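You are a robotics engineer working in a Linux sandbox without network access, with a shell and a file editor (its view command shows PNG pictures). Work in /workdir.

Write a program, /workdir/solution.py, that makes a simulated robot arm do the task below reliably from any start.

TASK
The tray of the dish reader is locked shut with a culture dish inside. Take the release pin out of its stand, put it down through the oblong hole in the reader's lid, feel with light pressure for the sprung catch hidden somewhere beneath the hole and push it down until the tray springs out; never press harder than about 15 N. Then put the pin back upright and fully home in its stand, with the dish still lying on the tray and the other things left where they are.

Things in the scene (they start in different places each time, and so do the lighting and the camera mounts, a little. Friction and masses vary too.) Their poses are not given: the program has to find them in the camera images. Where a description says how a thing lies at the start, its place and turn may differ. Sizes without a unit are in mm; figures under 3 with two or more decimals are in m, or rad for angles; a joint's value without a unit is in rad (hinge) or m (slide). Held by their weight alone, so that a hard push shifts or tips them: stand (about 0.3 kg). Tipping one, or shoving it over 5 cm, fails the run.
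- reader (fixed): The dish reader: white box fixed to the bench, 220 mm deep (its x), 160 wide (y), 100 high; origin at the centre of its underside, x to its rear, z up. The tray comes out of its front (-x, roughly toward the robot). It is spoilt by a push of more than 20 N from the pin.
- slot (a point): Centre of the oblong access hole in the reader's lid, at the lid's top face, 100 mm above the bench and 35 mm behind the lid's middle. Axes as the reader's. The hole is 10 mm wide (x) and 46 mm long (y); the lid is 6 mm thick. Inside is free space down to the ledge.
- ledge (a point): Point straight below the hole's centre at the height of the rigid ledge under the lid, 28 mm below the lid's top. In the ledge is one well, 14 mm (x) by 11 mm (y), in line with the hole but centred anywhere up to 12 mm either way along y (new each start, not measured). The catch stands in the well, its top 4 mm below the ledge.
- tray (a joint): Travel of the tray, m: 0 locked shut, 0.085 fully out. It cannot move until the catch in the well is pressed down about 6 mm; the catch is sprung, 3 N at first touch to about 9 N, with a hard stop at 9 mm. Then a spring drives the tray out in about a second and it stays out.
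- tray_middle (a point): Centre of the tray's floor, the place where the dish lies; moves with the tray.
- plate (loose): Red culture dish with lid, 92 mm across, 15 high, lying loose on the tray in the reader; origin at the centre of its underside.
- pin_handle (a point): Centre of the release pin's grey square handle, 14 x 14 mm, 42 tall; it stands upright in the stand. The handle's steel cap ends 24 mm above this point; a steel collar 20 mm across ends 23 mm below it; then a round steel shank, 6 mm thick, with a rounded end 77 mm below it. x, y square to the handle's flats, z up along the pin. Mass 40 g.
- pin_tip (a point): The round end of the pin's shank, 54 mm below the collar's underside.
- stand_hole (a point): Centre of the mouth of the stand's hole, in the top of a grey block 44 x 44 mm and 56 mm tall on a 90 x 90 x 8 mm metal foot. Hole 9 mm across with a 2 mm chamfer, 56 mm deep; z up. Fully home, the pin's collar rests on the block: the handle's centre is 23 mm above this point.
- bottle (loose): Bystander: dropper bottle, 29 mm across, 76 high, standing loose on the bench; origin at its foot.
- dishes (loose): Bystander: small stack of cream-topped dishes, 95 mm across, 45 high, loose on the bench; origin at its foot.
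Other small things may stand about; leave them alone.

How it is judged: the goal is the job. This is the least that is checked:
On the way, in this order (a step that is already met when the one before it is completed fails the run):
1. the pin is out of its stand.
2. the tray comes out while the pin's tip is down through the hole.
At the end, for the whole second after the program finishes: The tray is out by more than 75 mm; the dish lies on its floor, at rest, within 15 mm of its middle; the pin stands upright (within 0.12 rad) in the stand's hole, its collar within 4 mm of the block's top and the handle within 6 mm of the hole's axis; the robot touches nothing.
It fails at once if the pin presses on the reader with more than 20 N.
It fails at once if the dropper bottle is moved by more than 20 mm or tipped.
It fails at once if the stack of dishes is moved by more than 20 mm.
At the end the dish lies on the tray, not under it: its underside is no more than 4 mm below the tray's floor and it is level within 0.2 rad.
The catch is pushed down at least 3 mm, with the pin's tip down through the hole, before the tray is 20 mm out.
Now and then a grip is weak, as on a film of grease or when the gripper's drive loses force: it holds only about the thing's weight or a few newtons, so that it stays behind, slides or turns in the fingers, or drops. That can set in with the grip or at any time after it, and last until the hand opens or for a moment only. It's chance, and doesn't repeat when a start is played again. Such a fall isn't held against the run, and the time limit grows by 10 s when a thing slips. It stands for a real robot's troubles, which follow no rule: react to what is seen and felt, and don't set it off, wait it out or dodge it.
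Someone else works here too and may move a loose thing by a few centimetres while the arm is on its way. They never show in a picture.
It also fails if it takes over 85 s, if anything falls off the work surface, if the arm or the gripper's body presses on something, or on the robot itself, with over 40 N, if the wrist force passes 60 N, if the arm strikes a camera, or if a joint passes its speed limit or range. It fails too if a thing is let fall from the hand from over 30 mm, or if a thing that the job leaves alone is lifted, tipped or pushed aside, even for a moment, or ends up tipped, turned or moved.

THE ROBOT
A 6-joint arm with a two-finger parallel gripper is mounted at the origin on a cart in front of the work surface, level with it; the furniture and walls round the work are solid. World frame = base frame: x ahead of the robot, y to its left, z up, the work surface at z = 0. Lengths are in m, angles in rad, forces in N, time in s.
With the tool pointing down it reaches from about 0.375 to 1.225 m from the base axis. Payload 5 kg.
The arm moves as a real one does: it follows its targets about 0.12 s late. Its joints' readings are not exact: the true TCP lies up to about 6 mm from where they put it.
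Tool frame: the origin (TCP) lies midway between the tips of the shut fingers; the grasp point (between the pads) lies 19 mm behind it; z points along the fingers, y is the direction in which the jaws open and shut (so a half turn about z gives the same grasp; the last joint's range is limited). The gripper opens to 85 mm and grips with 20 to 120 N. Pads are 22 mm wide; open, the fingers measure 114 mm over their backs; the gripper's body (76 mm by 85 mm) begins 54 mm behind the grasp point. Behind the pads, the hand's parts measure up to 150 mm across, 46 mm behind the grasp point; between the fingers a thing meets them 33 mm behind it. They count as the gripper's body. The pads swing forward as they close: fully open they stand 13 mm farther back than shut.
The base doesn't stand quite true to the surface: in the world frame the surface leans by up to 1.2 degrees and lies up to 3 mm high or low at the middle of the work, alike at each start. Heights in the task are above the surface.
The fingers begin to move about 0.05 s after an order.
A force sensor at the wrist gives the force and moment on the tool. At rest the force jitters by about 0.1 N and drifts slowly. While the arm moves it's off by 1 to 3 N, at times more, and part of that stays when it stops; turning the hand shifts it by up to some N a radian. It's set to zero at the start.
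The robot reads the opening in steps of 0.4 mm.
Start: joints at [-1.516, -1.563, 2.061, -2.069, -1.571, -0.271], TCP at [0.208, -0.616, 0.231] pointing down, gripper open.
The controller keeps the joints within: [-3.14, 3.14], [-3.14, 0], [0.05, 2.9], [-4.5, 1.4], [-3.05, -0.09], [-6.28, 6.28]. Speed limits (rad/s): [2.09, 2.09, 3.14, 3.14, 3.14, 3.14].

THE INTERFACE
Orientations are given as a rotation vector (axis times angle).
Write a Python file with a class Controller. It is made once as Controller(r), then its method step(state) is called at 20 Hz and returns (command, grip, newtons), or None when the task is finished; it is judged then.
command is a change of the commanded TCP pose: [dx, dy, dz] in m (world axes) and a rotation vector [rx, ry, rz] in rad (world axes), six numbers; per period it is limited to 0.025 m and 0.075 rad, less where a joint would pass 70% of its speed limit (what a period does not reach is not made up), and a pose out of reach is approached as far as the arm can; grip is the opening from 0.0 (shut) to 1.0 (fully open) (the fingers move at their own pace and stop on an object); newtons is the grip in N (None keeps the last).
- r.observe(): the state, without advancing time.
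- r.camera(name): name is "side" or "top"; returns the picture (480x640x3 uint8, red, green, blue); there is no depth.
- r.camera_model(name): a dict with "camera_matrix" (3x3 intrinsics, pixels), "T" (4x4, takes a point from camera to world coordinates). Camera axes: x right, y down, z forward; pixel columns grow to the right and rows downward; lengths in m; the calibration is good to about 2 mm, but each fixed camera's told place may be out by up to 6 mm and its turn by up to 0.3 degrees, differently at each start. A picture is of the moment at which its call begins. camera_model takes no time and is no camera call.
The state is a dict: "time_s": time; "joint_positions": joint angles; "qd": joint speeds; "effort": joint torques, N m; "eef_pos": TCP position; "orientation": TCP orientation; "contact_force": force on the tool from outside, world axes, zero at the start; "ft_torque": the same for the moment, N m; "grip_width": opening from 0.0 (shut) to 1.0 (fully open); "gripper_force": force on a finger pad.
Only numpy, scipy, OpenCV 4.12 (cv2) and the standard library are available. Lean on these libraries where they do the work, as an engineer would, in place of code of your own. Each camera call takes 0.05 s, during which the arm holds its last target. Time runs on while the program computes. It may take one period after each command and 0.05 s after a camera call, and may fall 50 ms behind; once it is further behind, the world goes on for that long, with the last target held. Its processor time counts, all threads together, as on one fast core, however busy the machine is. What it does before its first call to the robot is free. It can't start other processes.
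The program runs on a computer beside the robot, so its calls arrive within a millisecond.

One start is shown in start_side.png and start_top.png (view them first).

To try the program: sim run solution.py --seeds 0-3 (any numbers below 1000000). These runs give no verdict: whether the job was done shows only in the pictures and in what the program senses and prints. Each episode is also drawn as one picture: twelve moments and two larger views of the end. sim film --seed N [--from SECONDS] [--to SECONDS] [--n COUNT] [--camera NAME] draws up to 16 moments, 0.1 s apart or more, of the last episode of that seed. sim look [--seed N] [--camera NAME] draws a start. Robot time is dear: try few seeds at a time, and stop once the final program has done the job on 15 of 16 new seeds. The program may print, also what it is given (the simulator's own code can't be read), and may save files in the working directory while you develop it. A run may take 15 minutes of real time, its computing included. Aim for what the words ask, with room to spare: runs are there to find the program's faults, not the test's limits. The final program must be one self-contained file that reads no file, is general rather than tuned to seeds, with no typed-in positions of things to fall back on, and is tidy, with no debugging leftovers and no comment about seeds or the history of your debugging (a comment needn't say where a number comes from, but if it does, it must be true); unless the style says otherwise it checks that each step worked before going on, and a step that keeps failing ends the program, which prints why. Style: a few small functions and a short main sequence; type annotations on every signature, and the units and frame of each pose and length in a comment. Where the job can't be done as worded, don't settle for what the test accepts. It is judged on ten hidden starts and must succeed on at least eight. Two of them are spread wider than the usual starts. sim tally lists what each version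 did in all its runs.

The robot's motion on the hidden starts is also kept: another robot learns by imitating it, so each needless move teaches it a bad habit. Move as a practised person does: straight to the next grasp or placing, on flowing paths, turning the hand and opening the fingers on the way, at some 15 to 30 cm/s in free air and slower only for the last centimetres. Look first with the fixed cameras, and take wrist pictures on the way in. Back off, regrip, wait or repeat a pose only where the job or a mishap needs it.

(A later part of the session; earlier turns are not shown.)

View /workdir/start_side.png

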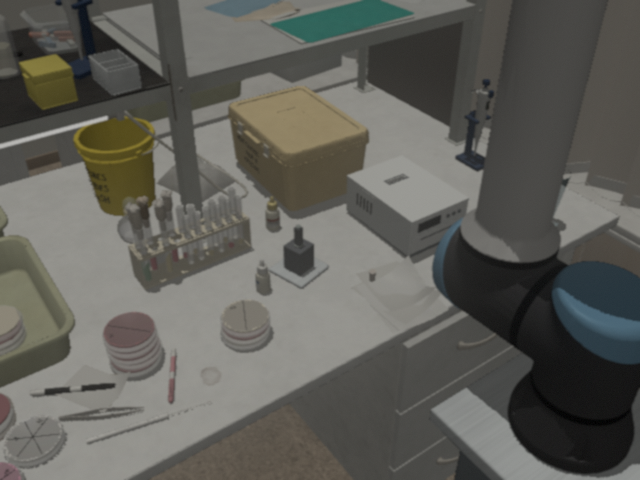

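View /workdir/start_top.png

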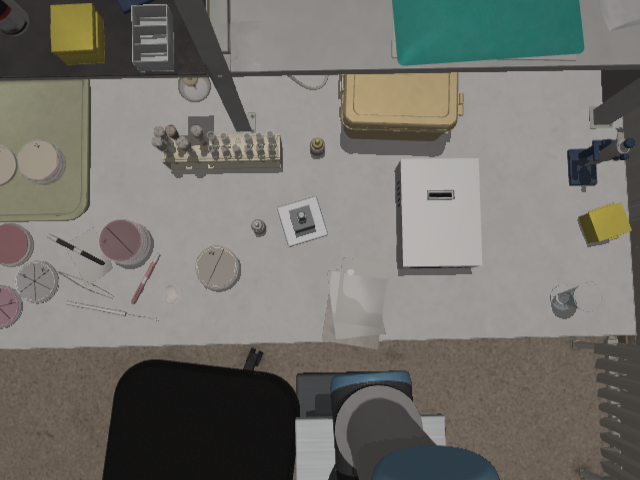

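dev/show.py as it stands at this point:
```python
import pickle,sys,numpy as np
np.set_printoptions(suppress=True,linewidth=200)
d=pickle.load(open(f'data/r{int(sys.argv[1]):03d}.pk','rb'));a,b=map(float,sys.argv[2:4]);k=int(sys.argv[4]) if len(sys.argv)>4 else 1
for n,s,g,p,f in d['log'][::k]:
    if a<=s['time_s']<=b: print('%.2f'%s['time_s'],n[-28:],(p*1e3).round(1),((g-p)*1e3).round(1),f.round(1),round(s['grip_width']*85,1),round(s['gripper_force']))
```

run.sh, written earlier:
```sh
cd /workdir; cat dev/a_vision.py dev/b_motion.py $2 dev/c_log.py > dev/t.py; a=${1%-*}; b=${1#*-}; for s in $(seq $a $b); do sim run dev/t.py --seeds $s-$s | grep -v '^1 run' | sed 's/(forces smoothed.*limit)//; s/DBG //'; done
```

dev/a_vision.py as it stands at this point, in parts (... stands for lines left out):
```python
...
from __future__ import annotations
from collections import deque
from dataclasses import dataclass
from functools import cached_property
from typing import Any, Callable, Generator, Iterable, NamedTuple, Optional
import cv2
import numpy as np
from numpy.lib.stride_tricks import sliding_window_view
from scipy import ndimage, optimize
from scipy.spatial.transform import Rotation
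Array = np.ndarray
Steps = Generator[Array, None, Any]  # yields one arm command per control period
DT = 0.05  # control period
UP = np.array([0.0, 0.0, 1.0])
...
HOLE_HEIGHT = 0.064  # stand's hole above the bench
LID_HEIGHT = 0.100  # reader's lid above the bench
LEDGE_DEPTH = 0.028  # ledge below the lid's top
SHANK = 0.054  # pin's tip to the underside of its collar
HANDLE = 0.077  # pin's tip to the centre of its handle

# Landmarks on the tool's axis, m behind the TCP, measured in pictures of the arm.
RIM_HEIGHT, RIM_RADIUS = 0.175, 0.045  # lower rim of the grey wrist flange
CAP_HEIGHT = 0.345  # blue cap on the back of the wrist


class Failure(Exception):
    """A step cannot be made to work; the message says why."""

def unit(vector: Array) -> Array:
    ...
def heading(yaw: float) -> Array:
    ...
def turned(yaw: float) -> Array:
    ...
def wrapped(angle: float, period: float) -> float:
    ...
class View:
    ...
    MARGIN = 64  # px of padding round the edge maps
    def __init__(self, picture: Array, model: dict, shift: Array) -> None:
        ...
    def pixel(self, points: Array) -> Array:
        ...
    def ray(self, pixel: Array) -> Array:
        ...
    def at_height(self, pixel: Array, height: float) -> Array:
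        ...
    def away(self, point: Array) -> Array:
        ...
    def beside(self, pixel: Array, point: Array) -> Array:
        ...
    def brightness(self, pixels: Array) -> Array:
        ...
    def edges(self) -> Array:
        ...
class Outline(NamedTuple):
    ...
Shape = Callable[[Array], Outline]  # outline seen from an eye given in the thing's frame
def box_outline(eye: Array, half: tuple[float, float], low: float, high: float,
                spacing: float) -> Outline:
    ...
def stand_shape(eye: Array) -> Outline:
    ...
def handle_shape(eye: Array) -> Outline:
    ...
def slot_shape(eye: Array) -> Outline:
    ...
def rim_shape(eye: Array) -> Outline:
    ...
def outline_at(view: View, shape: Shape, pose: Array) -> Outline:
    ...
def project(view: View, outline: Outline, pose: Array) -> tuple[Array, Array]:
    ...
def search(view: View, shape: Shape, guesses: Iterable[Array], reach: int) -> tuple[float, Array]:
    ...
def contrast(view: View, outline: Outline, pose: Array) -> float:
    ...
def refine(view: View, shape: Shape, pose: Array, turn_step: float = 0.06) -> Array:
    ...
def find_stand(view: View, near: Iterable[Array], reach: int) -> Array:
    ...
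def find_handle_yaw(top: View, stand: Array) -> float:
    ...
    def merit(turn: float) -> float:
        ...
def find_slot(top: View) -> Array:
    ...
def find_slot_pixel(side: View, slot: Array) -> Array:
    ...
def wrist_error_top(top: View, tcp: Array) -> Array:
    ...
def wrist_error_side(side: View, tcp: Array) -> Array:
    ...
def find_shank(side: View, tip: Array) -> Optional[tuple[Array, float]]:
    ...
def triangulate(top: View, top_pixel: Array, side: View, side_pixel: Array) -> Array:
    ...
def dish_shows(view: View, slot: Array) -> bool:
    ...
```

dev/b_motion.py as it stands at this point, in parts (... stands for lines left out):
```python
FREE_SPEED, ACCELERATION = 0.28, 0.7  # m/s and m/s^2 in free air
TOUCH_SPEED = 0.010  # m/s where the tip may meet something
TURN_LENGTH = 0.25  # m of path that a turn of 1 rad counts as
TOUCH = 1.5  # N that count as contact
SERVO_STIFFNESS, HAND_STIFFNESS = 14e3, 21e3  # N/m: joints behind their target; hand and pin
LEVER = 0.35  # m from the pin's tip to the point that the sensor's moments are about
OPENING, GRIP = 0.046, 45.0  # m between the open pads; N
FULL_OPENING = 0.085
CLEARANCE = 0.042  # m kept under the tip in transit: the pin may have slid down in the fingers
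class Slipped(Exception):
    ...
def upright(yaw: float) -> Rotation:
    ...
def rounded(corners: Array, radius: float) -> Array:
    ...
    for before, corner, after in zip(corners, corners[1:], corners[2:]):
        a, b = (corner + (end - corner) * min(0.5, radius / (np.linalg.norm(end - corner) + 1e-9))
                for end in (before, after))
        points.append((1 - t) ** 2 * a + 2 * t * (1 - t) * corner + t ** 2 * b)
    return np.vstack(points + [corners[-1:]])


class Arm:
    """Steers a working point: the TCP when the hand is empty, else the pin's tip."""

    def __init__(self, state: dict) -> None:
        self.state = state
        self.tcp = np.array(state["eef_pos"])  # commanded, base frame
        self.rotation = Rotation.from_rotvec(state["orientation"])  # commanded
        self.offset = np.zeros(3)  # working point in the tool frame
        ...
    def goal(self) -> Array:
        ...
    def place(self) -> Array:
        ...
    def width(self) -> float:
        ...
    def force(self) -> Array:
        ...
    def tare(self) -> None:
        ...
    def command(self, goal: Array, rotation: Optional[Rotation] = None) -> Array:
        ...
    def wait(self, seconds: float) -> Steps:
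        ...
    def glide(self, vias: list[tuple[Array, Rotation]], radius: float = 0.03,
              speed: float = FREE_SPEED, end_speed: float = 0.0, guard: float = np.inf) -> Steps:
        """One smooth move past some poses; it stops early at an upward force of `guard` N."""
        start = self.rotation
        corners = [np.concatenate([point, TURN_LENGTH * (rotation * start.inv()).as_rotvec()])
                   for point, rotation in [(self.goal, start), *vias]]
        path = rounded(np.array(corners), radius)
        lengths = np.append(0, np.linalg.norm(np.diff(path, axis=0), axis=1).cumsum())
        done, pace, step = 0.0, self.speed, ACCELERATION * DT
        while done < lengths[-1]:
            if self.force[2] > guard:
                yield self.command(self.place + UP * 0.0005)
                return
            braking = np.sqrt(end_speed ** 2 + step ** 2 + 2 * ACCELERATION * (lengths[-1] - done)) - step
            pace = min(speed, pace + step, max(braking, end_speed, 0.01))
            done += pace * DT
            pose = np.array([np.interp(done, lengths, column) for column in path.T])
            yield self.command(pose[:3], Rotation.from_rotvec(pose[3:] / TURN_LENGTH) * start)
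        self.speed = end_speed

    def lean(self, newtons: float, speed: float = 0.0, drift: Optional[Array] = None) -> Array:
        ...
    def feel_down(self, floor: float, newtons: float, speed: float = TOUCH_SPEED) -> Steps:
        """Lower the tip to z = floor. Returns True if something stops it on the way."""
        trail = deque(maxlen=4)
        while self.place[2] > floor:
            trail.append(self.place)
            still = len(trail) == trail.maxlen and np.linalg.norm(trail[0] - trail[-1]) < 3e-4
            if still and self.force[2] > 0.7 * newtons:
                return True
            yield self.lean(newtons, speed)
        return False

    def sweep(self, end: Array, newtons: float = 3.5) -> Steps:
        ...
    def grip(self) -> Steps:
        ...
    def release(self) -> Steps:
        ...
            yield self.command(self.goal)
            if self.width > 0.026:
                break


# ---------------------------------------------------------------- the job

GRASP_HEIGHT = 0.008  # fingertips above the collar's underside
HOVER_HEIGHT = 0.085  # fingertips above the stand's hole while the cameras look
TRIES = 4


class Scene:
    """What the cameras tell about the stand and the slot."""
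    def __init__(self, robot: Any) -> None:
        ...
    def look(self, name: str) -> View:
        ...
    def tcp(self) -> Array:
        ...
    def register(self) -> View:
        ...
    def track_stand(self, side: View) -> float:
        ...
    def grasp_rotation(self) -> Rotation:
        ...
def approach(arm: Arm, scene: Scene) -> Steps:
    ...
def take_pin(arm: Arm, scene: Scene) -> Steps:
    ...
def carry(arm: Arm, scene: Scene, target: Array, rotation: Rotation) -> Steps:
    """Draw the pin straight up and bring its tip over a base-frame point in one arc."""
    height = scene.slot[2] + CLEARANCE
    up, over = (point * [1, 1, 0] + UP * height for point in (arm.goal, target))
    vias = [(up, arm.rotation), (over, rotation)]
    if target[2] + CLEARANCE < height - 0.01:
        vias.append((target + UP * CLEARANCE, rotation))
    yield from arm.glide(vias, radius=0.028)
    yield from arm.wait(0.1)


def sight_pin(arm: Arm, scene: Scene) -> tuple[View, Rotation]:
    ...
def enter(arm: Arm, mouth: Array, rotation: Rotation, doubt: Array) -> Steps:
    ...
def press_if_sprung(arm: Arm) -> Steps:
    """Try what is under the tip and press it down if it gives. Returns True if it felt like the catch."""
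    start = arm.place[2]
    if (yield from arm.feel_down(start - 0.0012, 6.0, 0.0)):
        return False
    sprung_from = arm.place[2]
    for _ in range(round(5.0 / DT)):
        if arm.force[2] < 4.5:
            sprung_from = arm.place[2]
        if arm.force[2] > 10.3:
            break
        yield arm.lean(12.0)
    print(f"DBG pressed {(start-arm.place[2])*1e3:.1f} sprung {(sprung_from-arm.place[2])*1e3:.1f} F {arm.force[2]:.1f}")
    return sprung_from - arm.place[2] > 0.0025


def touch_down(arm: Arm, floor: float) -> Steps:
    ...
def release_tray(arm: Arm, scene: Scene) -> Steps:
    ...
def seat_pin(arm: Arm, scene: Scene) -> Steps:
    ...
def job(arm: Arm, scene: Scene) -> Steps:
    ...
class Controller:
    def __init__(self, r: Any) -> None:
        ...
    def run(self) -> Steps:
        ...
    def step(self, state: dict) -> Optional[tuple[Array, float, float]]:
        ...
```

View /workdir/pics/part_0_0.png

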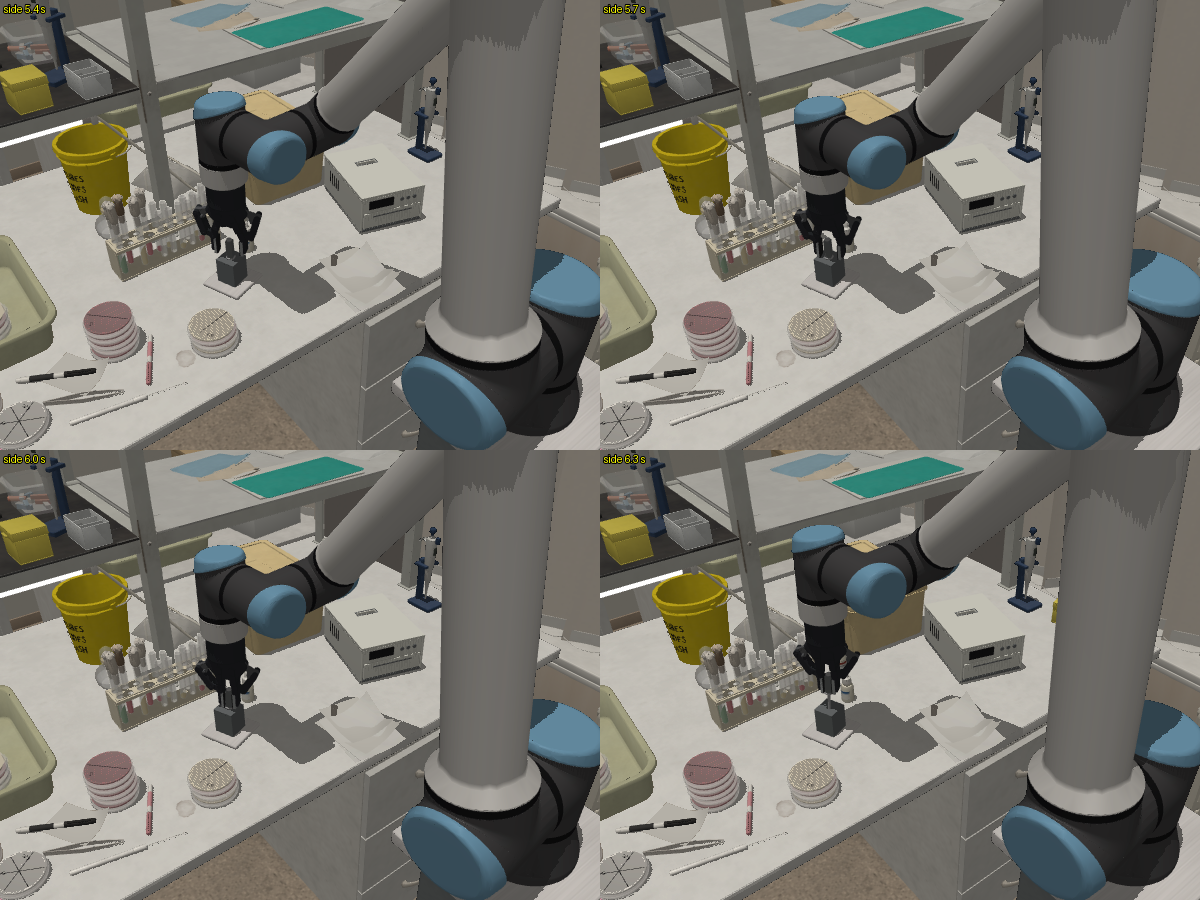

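```bash
cd /workdir; python3 - <<'E'
import cv2,numpy as np
im=cv2.imread('pics/part_0_0.png')
o=[cv2.resize(im[y+215:y+305,x+195:x+270],None,fx=6,fy=6,interpolation=cv2.INTER_CUBIC) for y in(0,450) for x in(0,600)]
cv2.imwrite('pics/z.png',(np.sqrt(np.hstack(o)/210).clip(0,1)*255).astype(np.uint8))
E
```

View /workdir/pics/z.png

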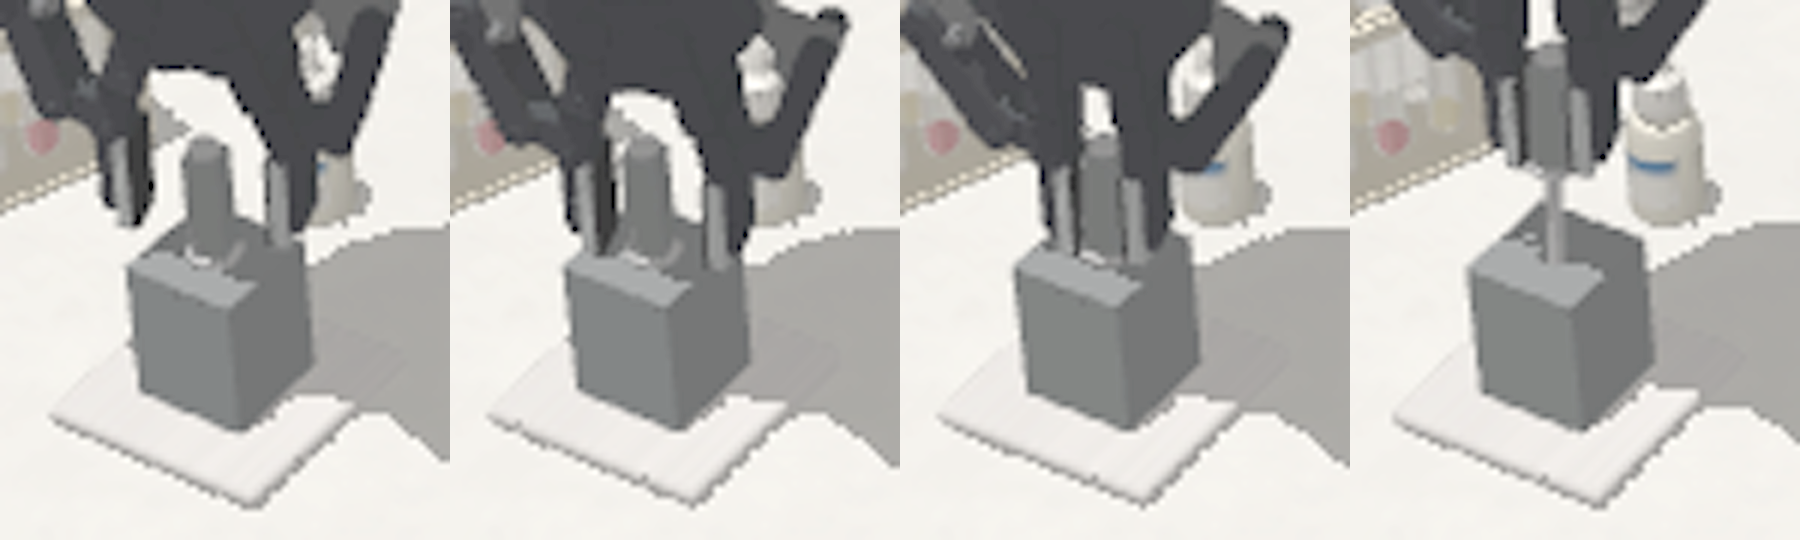

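```bash
cd /workdir; python3 - <<'E'
s=open('dev/a_vision.py').read()
s=s.replace("0.175, 0.045","0.178, 0.045")
open('dev/a_vision.py','w').write(s)
s=open('dev/b_motion.py').read()
a=s.index("        path = rounded(np.array(corners), radius)");b=s.index("        self.speed = end_speed")
s=s[:a]+'''        for pose in timed(rounded(np.array(corners), radius), self.speed, speed, end_speed):
            if self.force[2] > guard:
                yield self.command(self.place + UP * 0.0005)
                return
            yield self.command(pose[:3], Rotation.from_rotvec(pose[3:] / TURN_LENGTH) * start)
'''+s[b:]
s=s.replace('''class Arm:
''','''def timed(path: Array, first: float, top: float, last: float) -> Array:
    """Points of a path one period apart, at speeds (m/s) eased at its ends and in its bends."""
    lengths = np.append(0, np.linalg.norm(np.diff(path, axis=0), axis=1).cumsum())
    if lengths[-1] < 1e-4:
        return path[-1:]
    marks = np.linspace(0, lengths[-1], 300)
    points = np.column_stack([np.interp(marks, lengths, column) for column in path.T])
    bend = np.gradient(np.gradient(points, marks, axis=0), marks, axis=0)
    bend = ndimage.uniform_filter1d(np.linalg.norm(bend, axis=1), 5)
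    limit = np.minimum(top ** 2, ACCELERATION / (bend + 1e-6))
    limit[[0, -1]] = min(first, top) ** 2, last ** 2
    speeds = np.sqrt((limit + 2 * ACCELERATION * np.abs(marks[:, None] - marks)).min(1))
    times = np.append(0, (2 * marks[1] / (speeds[1:] + speeds[:-1])).cumsum())
    ticks = np.linspace(0, times[-1], int(times[-1] / DT) + 2)[1:]
    return np.column_stack([np.interp(ticks, times, column) for column in points.T])


class Arm:
''')
s=s.replace("GRASP_HEIGHT = 0.008","GRASP_HEIGHT = 0.013")
s=s.replace('''    if (yield from arm.feel_down(start - 0.0012, 6.0, 0.0)):''','''    if (yield from arm.feel_down(start - 0.0012, 8.5, 0.0)):''')
s=s.replace("np.linalg.norm(trail[0] - trail[-1]) < 3e-4","np.linalg.norm(trail[0] - trail[-1]) < 1.5e-4")
s=s.replace('''    height = scene.slot[2] + CLEARANCE
    up, over = (point * [1, 1, 0] + UP * height for point in (arm.goal, target))
    vias = [(up, arm.rotation), (over, rotation)]
    if target[2] + CLEARANCE < height - 0.01:
        vias.append((target + UP * CLEARANCE, rotation))
    yield from arm.glide(vias, radius=0.028)
''','''    height = scene.slot[2] + 0.065
    up, over = (point * [1, 1, 0] + UP * height for point in (arm.goal, target))
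    yield from arm.glide([(up, arm.rotation), (over, rotation), (target + UP * CLEARANCE, rotation)], radius=0.055)
''')
open('dev/b_motion.py','w').write(s)
E
cat > dev/probe.py <<'E'


_release = Arm.release
_scene = {}
_track = Scene.track_stand
def _t(self, side):
    _scene['s']=self; return _track(self, side)
Scene.track_stand=_t
def _rel(self):
    yield from _release(self)
    hole=_scene['s'].stand[:3]
    self.opening=0.027
    yield from self.wait(.3); self.tare()
    while self.force[2]<2 and self.place[2]>hole[2]-.015: yield self.command(self.goal-UP*.0005)
    print('PROBE block top - estimate', round((self.place[2]+.0005-hole[2])*1e3,1))
    yield self.command(self.place+UP*.003); self.opening=OPENING
Arm.release=_rel
_touch=touch_down
def touch_down(arm, floor):
    if 'x' not in _scene:
        _scene['x']=1;sl=_scene['s'].slot;d=heading(sl[3]);g=arm.goal;w=[]
        for sg in(1,-1):
            while sg*(arm.force@d)>-1.0 and abs((arm.goal-g)@d)<.008: yield arm.command(arm.goal+sg*d*.0003)
            w.append((arm.place-sl[:3])@d+(arm.force@d)/2500)
        print('PROBE slot walls',np.round(np.array(w)*1e3,1),'centre',round(np.mean(w)*1e3,1))
        yield arm.command(g); yield from arm.wait(.2)
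    yield from _touch(arm,floor)
E
bash dev/run.sh 0-2 dev/probe.py
```

```text
seed 0: ran (28.39 s, 0.49 s of it while the program computed)
  peaks : {'wrist_N': 17.48, 'joint_speed': 0.25}
  printed:
    reg [array([-1.1,  3. ,  0. ]), array([-0.6, -1.1,  2.9])] [0.5521 0.2346 0.0502 0.3498] [ 0.6249 -0.204   0.088  -0.2884]
    stand [-1.6  1.1]
    stand [-0.  0.]
    grip 13.5 44.2
    shank 0.93 slant 0.00 [-2.1 -2.1  2.5]
    PROBE slot walls [7.3 7.3] centre 7.3
    touch [  0.2  -8.  -26.5]
    touch [  0.1   3.3 -30.7]
    pressed 10.0 sprung 8.7 F 10.4
    red 0.21
    red 0.03
    shank 0.81 slant 0.02 [2.4 4.3 4. ]
    stand [ 0.5 -0. ]
    seated True [ -0.3  -0.2 -49.7]
    PROBE block top - estimate 7.8
    red 0.22
    red 0.06
    log 1 minGripF 7.0
seed 0 drawn, picture: /workdir/pics/film_23_0.png
seed 1: ran (28.11 s, 0.51 s of it while the program computed)
  peaks : {'wrist_N': 13.0, 'joint_speed': 0.29}
  printed:
    reg [array([ 4.9, -0.4,  0. ]), array([ 1.3,  2.3, -6.3])] [0.4575 0.2841 0.0564 1.3985] [ 0.6123 -0.0856  0.0941  0.2644]
    stand [ 0.6 -0.3]
    stand [0.1 0.2]
    grip 13.2 44.8
    shank 0.97 slant 0.00 [-1.7 -1.9  0.5]
    PROBE slot walls [ 2.9 -0.3] centre 1.3
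    touch [  0.1  -8.1 -28.3]
    touch [ -0.3   1.5 -32.1]
    pressed 9.6 sprung 8.3 F 10.9
    red 0.06
    red 0.03
    shank 1.01 slant 0.00 [0.8 1.3 1. ]
    stand [-0.5  0. ]
    seated True [ -0.3  -0.1 -52.5]
    PROBE block top - estimate 2.5
    red 0.12
    red 0.06
    log 2 minGripF 44.3
seed 1 drawn, picture: /workdir/pics/film_24_1.png
seed 2: ran (25.13 s, 0.43 s of it while the program computed)
  peaks : {'wrist_N': 12.65, 'joint_speed': 0.22}
  printed:
    reg [array([-1. ,  1.9,  0. ]), array([-4. , -6.8, -6.4])] [ 0.5853  0.2059  0.0516 -0.0713] [ 0.6066 -0.1964  0.0882 -0.2409]
    stand [-0.5  0.3]
    stand [ 0.1 -0. ]
    grip 13.2 44.5
    shank 0.77 slant -0.03 [-1.8 -1.7  2.5]
    PROBE slot walls [-1.3 -4.5] centre -2.9
    touch [ -1.   -8.1 -26.8]
    pressed 9.4 sprung 8.1 F 11.4
    red 0.65
    red 0.21
    shank 0.58 slant -0.03 [-0.8 -1.4 -0.5]
    stand [-0.3 -0.4]
    seated True [ -0.6  -0.6 -52. ]
    PROBE block top - estimate 6.0
    red 0.00
    red 0.00
    log 3 minGripF 44.2
seed 2 drawn, picture: /workdir/pics/film_25_2.png
```

View /workdir/pics/film_23_0.png

```bash
cd /workdir; python3 dev/show.py 1 10 24 2; python3 - <<'E'
import pickle,numpy as np,cv2
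o=[]
for k in(1,2,3):
    P=pickle.load(open(f'data/r00{k}.pk','rb'))['pics']
    o.append(np.hstack([P[i][2][60:380,180:580,::-1] for i in(-5,-4,-2,-1)]))
cv2.imwrite('pics/z.png',np.vstack(o))
E
```

View /workdir/pics/z.png

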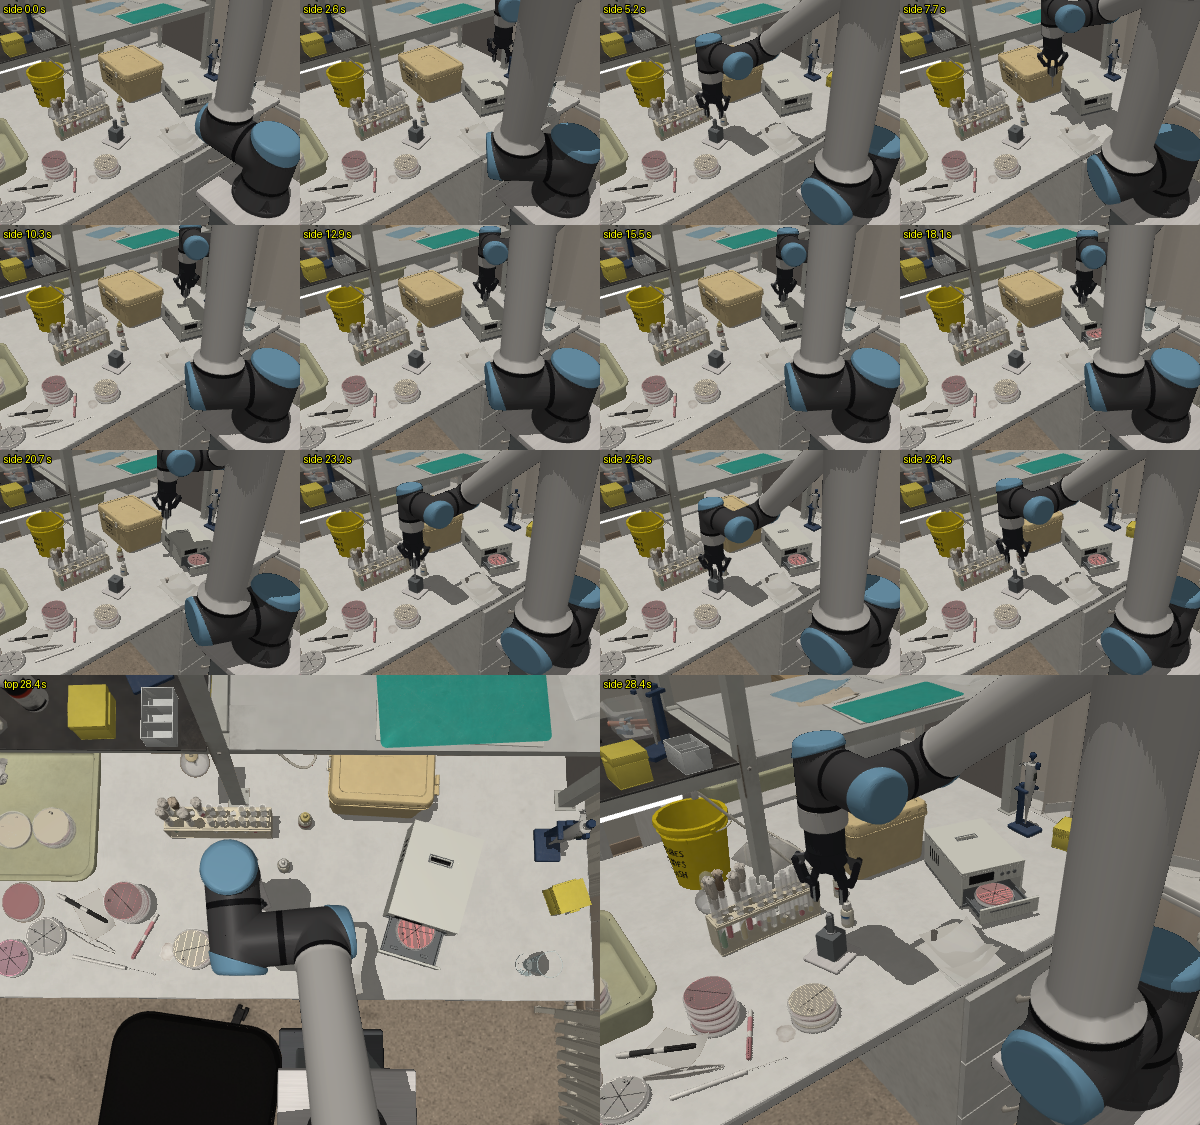

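```text
10.03 release_tray/enter/feel_down [ 622.6 -211.7   88.1] [ 0.  -0.  -1.6] [-0.1  0.1 -0.5] 13.9 13
10.13 release_tray/enter/feel_down [ 622.6 -211.7   87.1] [ 0.   0.  -1.6] [-0.1  0.1 -0.3] 13.9 13
10.23 release_tray/enter/feel_down [ 622.6 -211.7   86.1] [ 0.   0.  -1.6] [-0.1  0.1 -0.2] 13.9 13
10.33 release_tray/enter/feel_down [ 622.7 -211.7   85.1] [ 0.  -0.  -1.6] [-0.1  0.1 -0.2] 13.9 13
10.43 release_tray/enter/feel_down [ 622.6 -211.6   84.1] [ 0.  -0.  -1.6] [-0.1  0.1 -0.2] 13.9 13
10.53 release_tray/enter/feel_down [ 622.6 -211.7   83.1] [ 0.   0.  -1.6] [-0.1  0.1 -0.1] 13.9 13
10.63 release_tray/enter/feel_down [ 622.6 -211.7   82.1] [ 0.1  0.  -1.6] [-0.1  0.1  0. ] 13.9 13
10.73 release_tray/enter/feel_down [ 622.6 -211.7   81.1] [ 0.  -0.  -1.6] [-0.1  0.1  0.1] 13.9 13
10.83 release_tray/glide [ 622.7 -211.7   80.1] [-0.   0.  -3.9] [-0.1  0.1  0.2] 13.9 13
10.93 release_tray/glide [ 622.7 -211.7   78.1] [-0.   0.1 -5.9] [-0.1  0.1 -0.4] 13.9 13
11.03 release_tray/glide [ 622.7 -211.7   74.6] [-0.  -0.  -6.3] [-0.1  0.1 -0.1] 13.9 13
11.13 release_tray/glide [ 622.7 -211.7   70.7] [ 0.   0.  -5.7] [-0.1  0.1  0. ] 13.9 13
11.23 release_tray/touch_down [ 622.6 -211.6   66.9] [ 0.6 -0.2 -2. ] [-0.1  0.1 -0.6] 13.9 13
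11.33 release_tray/touch_down [ 622.8 -211.7   65.2] [ 1.  -0.3 -0.2] [-0.1  0.1 -0.6] 13.9 13
11.43 release_tray/touch_down [ 623.4 -211.8   65. ] [ 1.  -0.3  0. ] [-0.2  0.1 -0.7] 13.9 13
11.53 release_tray/touch_down [ 624.  -212.1   65. ] [ 1.  -0.3  0. ] [-0.1  0.1 -0.2] 13.9 13
11.63 release_tray/touch_down [ 624.6 -212.2   65. ] [ 1.  -0.3  0. ] [-0.1  0.1  0.1] 13.9 13
11.73 release_tray/touch_down [ 625.1 -212.4   64.9] [ 1.  -0.3  0. ] [-0.1  0.1 -0.1] 13.9 13
11.83 release_tray/touch_down [ 625.8 -212.6   65. ] [ 0.9 -0.3 -0. ] [-0.1  0.1 -0.4] 13.9 13
11.93 release_tray/touch_down [ 626.3 -212.8   65. ] [ 0.9 -0.3  0. ] [-0.1  0.1 -0.3] 13.9 13
12.03 release_tray/touch_down [ 626.9 -212.9   65. ] [ 0.9 -0.3 -0. ] [-0.1  0.1 -0.7] 13.9 13
12.13 release_tray/touch_down [ 627.4 -213.1   65. ] [ 1.  -0.3  0. ] [-0.1  0.1 -0.5] 13.9 13
12.23 release_tray/touch_down [ 628.  -213.3   65. ] [ 0.9 -0.3  0. ] [-0.1  0.1 -0.3] 13.9 13
12.33 release_tray/touch_down [ 628.6 -213.4   65. ] [ 0.9 -0.3 -0. ] [-0.1  0.1 -0. ] 13.9 13
12.43 release_tray/touch_down [ 629.2 -213.6   65. ] [ 1.  -0.3  0. ] [-0.2  0.1 -0.2] 13.9 13
12.53 release_tray/touch_down [ 629.8 -213.8   65. ] [-7.1  2.1  0. ] [-0.1  0.1 -0.2] 13.9 13
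12.63 release_tray/touch_down/wait [ 627.9 -213.4   65.1] [-5.3  1.7 -0.1] [ 0.1 -0.1  0.3] 13.9 13
12.73 release_tray/touch_down/wait [ 623.7 -212.    65. ] [-1.   0.3  0. ] [-0.   0.1  0.2] 13.9 13
12.83 e_tray/touch_down/touch_down [ 622.8 -211.7   65. ] [-0.2  0.1 -1. ] [0.3 0.1 0.3] 13.9 13
12.93 e_tray/touch_down/touch_down [ 622.8 -211.8   64.6] [-0.1  0.1 -0.4] [0.3 0.2 1.6] 13.9 14
13.03 e_tray/touch_down/touch_down [ 622.8 -211.7   64.1] [-0.1  0.1 -0.8] [0.3 0.1 1.3] 13.9 14
13.13 e_tray/touch_down/touch_down [ 622.8 -211.8   63.9] [-0.1  0.1 -0.4] [0.3 0.2 1.7] 13.9 13
13.23 e_tray/touch_down/touch_down [ 622.8 -211.7   63.6] [-0.1  0.1 -0.4] [0.2 0.2 1.6] 13.9 13
13.33 e_tray/touch_down/touch_down [ 622.8 -211.8   63.4] [-0.1  0.1 -1.1] [0.2 0.2 1.5] 13.9 13
13.43 e_tray/touch_down/touch_down [ 622.8 -211.7   62.9] [-0.1  0.1 -0.4] [0.2 0.2 1.6] 13.9 13
13.53 e_tray/touch_down/touch_down [ 622.8 -211.7   62.7] [-0.1  0.  -0.4] [0.1 0.2 1.6] 13.9 13
13.63 e_tray/touch_down/touch_down [ 622.8 -211.7   62.4] [-0.1  0.1 -0.8] [0.2 0.2 1.3] 13.9 13
13.73 e_tray/touch_down/touch_down [ 622.8 -211.7   62.2] [-0.2  0.1 -0.8] [0.2 0.2 1.4] 13.9 13
13.83 e_tray/touch_down/touch_down [ 622.8 -211.7   61.9] [-0.1  0.1 -0.4] [0.2 0.2 1.5] 13.9 13
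13.93 ay/press_if_sprung/feel_down [ 622.8 -211.7   61.5] [-0.1  0.1 -0.9] [0.2 0.3 2.2] 13.9 13
14.03 ay/press_if_sprung/feel_down [ 622.9 -211.8   61.3] [-0.2  0.2 -0.8] [0.2 0.4 3.6] 13.9 14
14.13 ay/press_if_sprung/feel_down [ 623.1 -211.8   61. ] [-0.3  0.3 -0.7] [0.3 0.6 5.6] 13.9 14
14.23 ay/press_if_sprung/feel_down [ 623.2 -211.8   60.9] [-0.5  0.4 -0.7] [0.3 0.7 6.8] 13.9 14
14.33 ay/press_if_sprung/feel_down [ 623.3 -211.8   60.9] [-0.5  0.4 -0.7] [0.2 0.4 7.1] 13.9 13
14.43 release_tray/sweep [ 623.3 -211.8   60.8] [-0.3  1.3 -0.1] [0.2 0.  6.8] 13.9 13
14.53 release_tray/sweep [ 623.4 -211.3   61.1] [-0.   1.8 -0.2] [-0.2 -1.2  4.2] 13.9 12
14.63 release_tray/sweep [ 623.5 -210.3   61.1] [ 0.2  1.8 -0.3] [-0.2 -1.   2.9] 13.9 12
14.73 release_tray/sweep [ 623.8 -209.4   61.1] [ 0.2  1.8 -0.3] [-0.2 -1.   2.9] 13.9 11
14.83 release_tray/sweep [ 624.  -208.4   61.1] [ 0.2  1.8 -0.3] [-0.1 -0.9  2.7] 13.9 11
14.93 release_tray/sweep [ 624.3 -207.4   61.1] [ 0.2  1.8 -0.3] [ 0.  -0.6  2.1] 13.9 13
15.03 release_tray/sweep [ 624.5 -206.4   61. ] [ 0.3  1.7 -0.4] [ 0.2 -0.   1.3] 13.9 13
15.13 release_tray/sweep [ 624.7 -205.3   60.8] [ 0.4  1.6 -0.4] [ 0.1  0.1 -0.1] 13.9 13
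15.23 release_tray/sweep [ 624.9 -204.3   60.6] [ 0.4  1.6 -0.4] [ 0.1 -0.  -0.2] 13.9 13
15.33 release_tray [ 625.2 -203.4   60.3] [ 0.5  1.6 -0.4] [ 0.1 -0.  -0.5] 13.9 13
15.43 release_tray [ 625.5 -202.4   60. ] [ 0.5  1.6 -0.4] [ 0.   0.  -0.5] 13.9 13
15.53 e_tray/touch_down/touch_down [ 625.7 -201.4   59.7] [ 0.2  0.6 -1.1] [ 0.   0.1 -0.4] 13.9 13
15.63 e_tray/touch_down/touch_down [ 625.9 -200.9   59.1] [ 0.   0.1 -1.5] [ 0.1  0.1 -0.3] 13.9 13
15.73 e_tray/touch_down/touch_down [ 625.9 -200.9   58.2] [-0.   0.  -1.6] [ 0.1  0.1 -0.1] 13.9 13
15.83 ay/press_if_sprung/feel_down [ 626.  -200.9   57.3] [-0.1  0.1 -0.9] [0.1 0.2 2.7] 13.9 14
15.93 ay/press_if_sprung/feel_down [ 626.2 -201.    56.7] [-0.3  0.2 -0.8] [0.1 0.5 4.5] 13.9 16
16.03 ay/press_if_sprung/feel_down [ 626.3 -201.1   56.5] [-0.4  0.3 -0.8] [0.2 0.4 4.8] 13.9 16
16.13 ay/press_if_sprung/feel_down [ 626.3 -201.    56.3] [-0.4  0.3 -0.8] [0.1 0.2 4.8] 13.9 16
16.23 ay/press_if_sprung/feel_down [ 626.3 -201.    56.1] [-0.4  0.3 -0.8] [0.1 0.2 5. ] 13.9 14
16.33 release_tray/press_if_sprung [ 626.4 -201.    55.9] [-0.4  0.3 -1.2] [0.1 0.2 5.4] 13.9 13
16.43 release_tray/press_if_sprung [ 626.4 -201.    55.4] [-0.4  0.2 -1.2] [0.2 0.2 5.3] 13.9 13
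16.53 release_tray/press_if_sprung [ 626.4 -201.    55. ] [-0.4  0.3 -1.2] [0.2 0.2 5.6] 13.9 13
16.63 release_tray/press_if_sprung [ 626.4 -201.1   54.6] [-0.5  0.3 -1.2] [0.2 0.2 5.6] 13.9 13
16.73 release_tray/press_if_sprung [ 626.4 -201.1   54.2] [-0.5  0.3 -1.1] [0.2 0.2 5.9] 13.9 13
16.83 release_tray/press_if_sprung [ 626.4 -201.1   53.8] [-0.5  0.3 -1.1] [0.2 0.2 5.9] 13.9 13
16.93 release_tray/press_if_sprung [ 626.5 -201.1   53.4] [-0.5  0.3 -1.1] [0.2 0.2 6.1] 13.9 13
17.03 release_tray/press_if_sprung [ 626.5 -201.1   53.1] [-0.5  0.3 -1.1] [0.3 0.2 6.8] 13.9 13
17.13 release_tray/press_if_sprung [ 626.5 -201.1   52.8] [-0.5  0.3 -1.1] [0.3 0.2 7.2] 13.9 13
17.23 release_tray/press_if_sprung [ 626.5 -201.1   52.4] [-0.5  0.3 -1.1] [0.3 0.2 7. ] 13.9 13
17.33 release_tray/press_if_sprung [ 626.5 -201.1   52.1] [-0.5  0.3 -1.1] [0.3 0.2 6.9] 13.9 13
17.43 release_tray/press_if_sprung [ 626.5 -201.1   51.8] [-0.6  0.4 -1.1] [0.3 0.1 6.9] 13.9 13
17.53 release_tray/press_if_sprung [ 626.6 -201.1   51.5] [-0.6  0.4 -1.1] [0.2 0.1 6.7] 13.9 13
17.63 release_tray/press_if_sprung [ 626.5 -201.1   51.2] [-0.6  0.4 -1.1] [0.2 0.1 6.8] 13.9 13
17.73 release_tray/press_if_sprung [ 626.6 -201.1   50.9] [-0.6  0.4 -1.1] [0.3 0.1 7.2] 13.9 13
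17.83 release_tray/press_if_sprung [ 626.5 -201.1   50.6] [-0.5  0.3 -1.2] [ 0.4 -0.1  5.7] 13.9 13
17.93 release_tray/press_if_sprung [ 626.5 -201.1   50.2] [-0.5  0.3 -1.1] [ 0.3 -0.1  6.1] 13.9 13
18.03 release_tray/press_if_sprung [ 626.5 -201.1   49.9] [-0.5  0.4 -1.1] [ 0.3 -0.   6.5] 13.9 13
18.13 release_tray/press_if_sprung [ 626.6 -201.1   49.5] [-0.6  0.4 -1.1] [ 0.3 -0.   6.6] 13.9 13
18.23 release_tray/press_if_sprung [ 626.5 -201.1   49.2] [-0.5  0.4 -1.1] [ 0.2 -0.   6.6] 13.9 13
18.33 release_tray/press_if_sprung [ 626.5 -201.1   48.8] [-0.5  0.3 -1.1] [ 0.2 -0.   6.9] 13.9 13
18.43 release_tray/press_if_sprung [ 626.6 -201.1   48.5] [-0.6  0.4 -1.1] [ 0.2 -0.1  7.3] 13.9 13
18.53 release_tray/press_if_sprung [ 626.6 -201.1   48.3] [-0.6  0.4 -1.1] [ 0.3 -0.   7.7] 13.9 13
18.63 release_tray/press_if_sprung [ 626.6 -201.1   48. ] [-0.6  0.4 -1.1] [0.2 0.  7.3] 13.9 13
18.73 release_tray/press_if_sprung [ 626.6 -201.2   47.8] [-0.6  0.4 -1.1] [0.2 0.  7.6] 13.9 13
18.83 release_tray/press_if_sprung [ 626.6 -201.1   47.5] [-0.6  0.4 -1. ] [0.3 0.1 8.5] 13.9 14
18.93 release_tray/press_if_sprung [ 626.8 -201.2   47.4] [-0.7  0.5 -1. ] [0.5 0.2 9.7] 13.9 15
19.03 release_tray/press_if_sprung [ 626.8 -201.2   47.3] [-0.8  0.5 -0.9] [ 0.5  0.2 10.2] 13.9 15
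19.13 release_tray/wait [ 626.9 -201.3   47.3] [-0.9  0.5 -1. ] [ 0.5  0.1 10.5] 13.9 15
19.23 release_tray/wait [ 626.9 -201.3   47.3] [-0.8  0.5 -0.9] [ 0.5  0.1 10.5] 13.9 14
19.33 release_tray/wait [ 627.  -201.3   47.3] [-0.9  0.5 -0.9] [ 0.4  0.1 10.3] 13.9 13
19.53 carry/glide [ 626.9 -201.3   47.3] [-0.9  0.6  2.6] [ 0.6 -0.   9.8] 13.9 13
19.63 carry/glide [ 626.6 -201.1   48.6] [-0.5  0.3 11.6] [ 0.5 -0.3  6.1] 13.9 11
19.73 carry/glide [ 626.3 -200.9   54.6] [-0.2  0.2 22.9] [ 0.2 -0.4  2. ] 13.9 9
19.83 carry/glide [ 625.9 -200.6   67.2] [ 0.2 -0.1 34.4] [ 0.1  0.1 -2.6] 13.9 11
19.93 carry/glide [ 625.9 -200.6   87. ] [-0.4  3.2 36.1] [ 0.1 -0.  -1. ] 13.9 13
20.03 carry/glide [ 626.1 -199.4  109.9] [-1.9 10.1 28.1] [ 0.  -0.2  0. ] 13.9 13
20.13 carry/glide [ 625.3 -194.2  128.5] [-3.4 17.8 19.1] [ 0.1 -0.3  0.2] 13.9 13
20.23 carry/glide [ 623.5 -184.2  141.5] [-5.  26.9 11.1] [ 0.1 -0.4 -0.1] 13.9 13
20.33 carry/glide [ 620.9 -168.8  149.4] [-6.7 36.7  3.5] [ 0.1 -0.4  0.1] 13.9 13
20.43 carry/glide [ 617.1 -147.1  152.4] [-7.4 41.2  0.6] [ 0.1 -0.2  0.5] 13.9 13
20.53 carry/glide [ 612.7 -121.8  153. ] [-7.6 42.1 -0. ] [0.  0.  0.2] 13.9 13
20.63 carry/glide [608.2 -95.7 153.1] [-7.6 42.2 -0.1] [ 0.   0.  -1.1] 13.9 13
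20.73 carry/glide [603.6 -69.5 153. ] [-7.6 42.2 -0. ] [-0.   0.  -1.8] 13.9 13
20.83 carry/glide [599.1 -43.3 153. ] [-7.6 42.2 -0. ] [ 0.   0.  -0.1] 13.9 13
20.93 carry/glide [594.5 -17.1 153. ] [-7.6 42.2 -0. ] [ 0.   0.1 -0.7] 13.9 13
21.03 carry/glide [590.   9. 153.] [-7.6 42.2  0. ] [ 0.   0.  -0.7] 13.9 13
21.13 carry/glide [585.5  35.2 153. ] [-7.6 42.2  0. ] [0.1 0.  0.2] 13.9 13
21.23 carry/glide [580.9  61.3 153. ] [-7.6 42.2  0. ] [ 0.  -0.  -0.6] 13.9 13
21.33 carry/glide [576.4  87.5 153. ] [-7.6 42.2 -0. ] [ 0.1  0.  -0.1] 13.9 13
21.43 carry/glide [571.8 113.7 153. ] [-7.6 42.3  0. ] [0.  0.1 0.2] 13.9 13
21.53 carry/glide [567.3 139.9 153. ] [-7.6 42.3 -0. ] [0. 0. 0.] 13.9 13
21.63 carry/glide [562.8 166.  153. ] [-7.2 40.2 -1.8] [ 0.   0.1 -0.5] 13.9 13
21.73 carry/glide [558.4 191.4 152.3] [-5.8 31.8 -7.1] [0.  0.4 0.5] 13.9 13
21.83 carry/glide [554.8 212.3 148.7] [ -3.8  20.2 -12.8] [-0.   0.5  0.8] 13.9 13
21.93 carry/glide [552.3 226.2 141.4] [ -1.9   9.6 -18.7] [-0.   0.5  1.9] 13.9 13
22.03 carry/glide [551.1 233.3 130.7] [ -0.7   2.4 -24.6] [-0.   0.4  1.2] 13.9 13
22.13 carry/glide [550.7 235.4 115.8] [ -0.3   0.4 -20.1] [ 0.1  0.1 -0.6] 13.9 13
22.23 carry/glide [550.4 235.7 102.3] [  0.1   0.  -10.1] [ 0.1  0.1 -0.4] 13.9 13
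22.33 carry/wait [550.1 235.7  94.8] [ 0.3  0.1 -2.6] [ 0.1  0.1 -0.9] 13.9 13
22.54 seat_pin/enter/glide [552.8 240.   96.2] [-0.  -0.1 -0.7] [-0.  0.  0.] 13.9 13
22.64 seat_pin/enter/glide [552.9 240.   96. ] [-0.7 -1.4 -6.4] [-0.   0.   0.4] 13.9 13
22.74 seat_pin/enter/glide [552.7 239.3  93. ] [ -1.4  -2.8 -14. ] [-0.   0.1  1.5] 13.9 13
22.84 seat_pin/enter/glide [552.  237.6  85.2] [ -1.   -1.9 -17.3] [-0.  -0.1  0.3] 13.9 13
22.94 seat_pin/enter/glide [551.3 236.3  74.6] [ -0.3  -0.6 -16.4] [-0.  -0.1  0.7] 13.9 13
23.04 seat_pin/enter/glide [551.  235.8  64.1] [-0.  -0.1 -9.9] [-0.  -0.1 -0.2] 13.9 13
23.14 seat_pin/enter/feel_down [550.8 235.7  56.9] [ 0.2  0.  -3.6] [ 0.  -0.  -0.8] 13.9 13
23.24 seat_pin/enter/feel_down [550.8 235.7  54. ] [ 0.2  0.1 -1.8] [ 0.  -0.   0.2] 13.9 13
23.34 seat_pin/enter/feel_down [550.9 235.7  52.8] [ 0.1  0.  -1.6] [ 0.1 -0.   0.1] 13.9 13
23.44 seat_pin/enter/feel_down [551.  235.7  51.8] [ 0.   0.  -1.6] [ 0.1 -0.1  0.1] 13.9 13
23.54 seat_pin/enter/feel_down [551.  235.7  50.9] [-0.   0.  -1.6] [ 0.1 -0.   0.2] 13.9 13
23.64 seat_pin/enter/feel_down [551.  235.7  49.8] [-0.   0.  -1.6] [ 0.1 -0.1 -0.1] 13.9 13
23.74 seat_pin/enter/feel_down [551.  235.7  48.8] [-0.   0.  -1.6] [ 0.1 -0.1  0. ] 13.9 13
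23.84 seat_pin/enter/feel_down [551.  235.7  47.8] [ 0.   0.  -1.6] [ 0.1 -0.   0. ] 13.9 13
23.94 seat_pin/enter/feel_down [551.  235.7  46.8] [ 0.   0.  -1.6] [ 0.  0. -0.] 13.9 13
```

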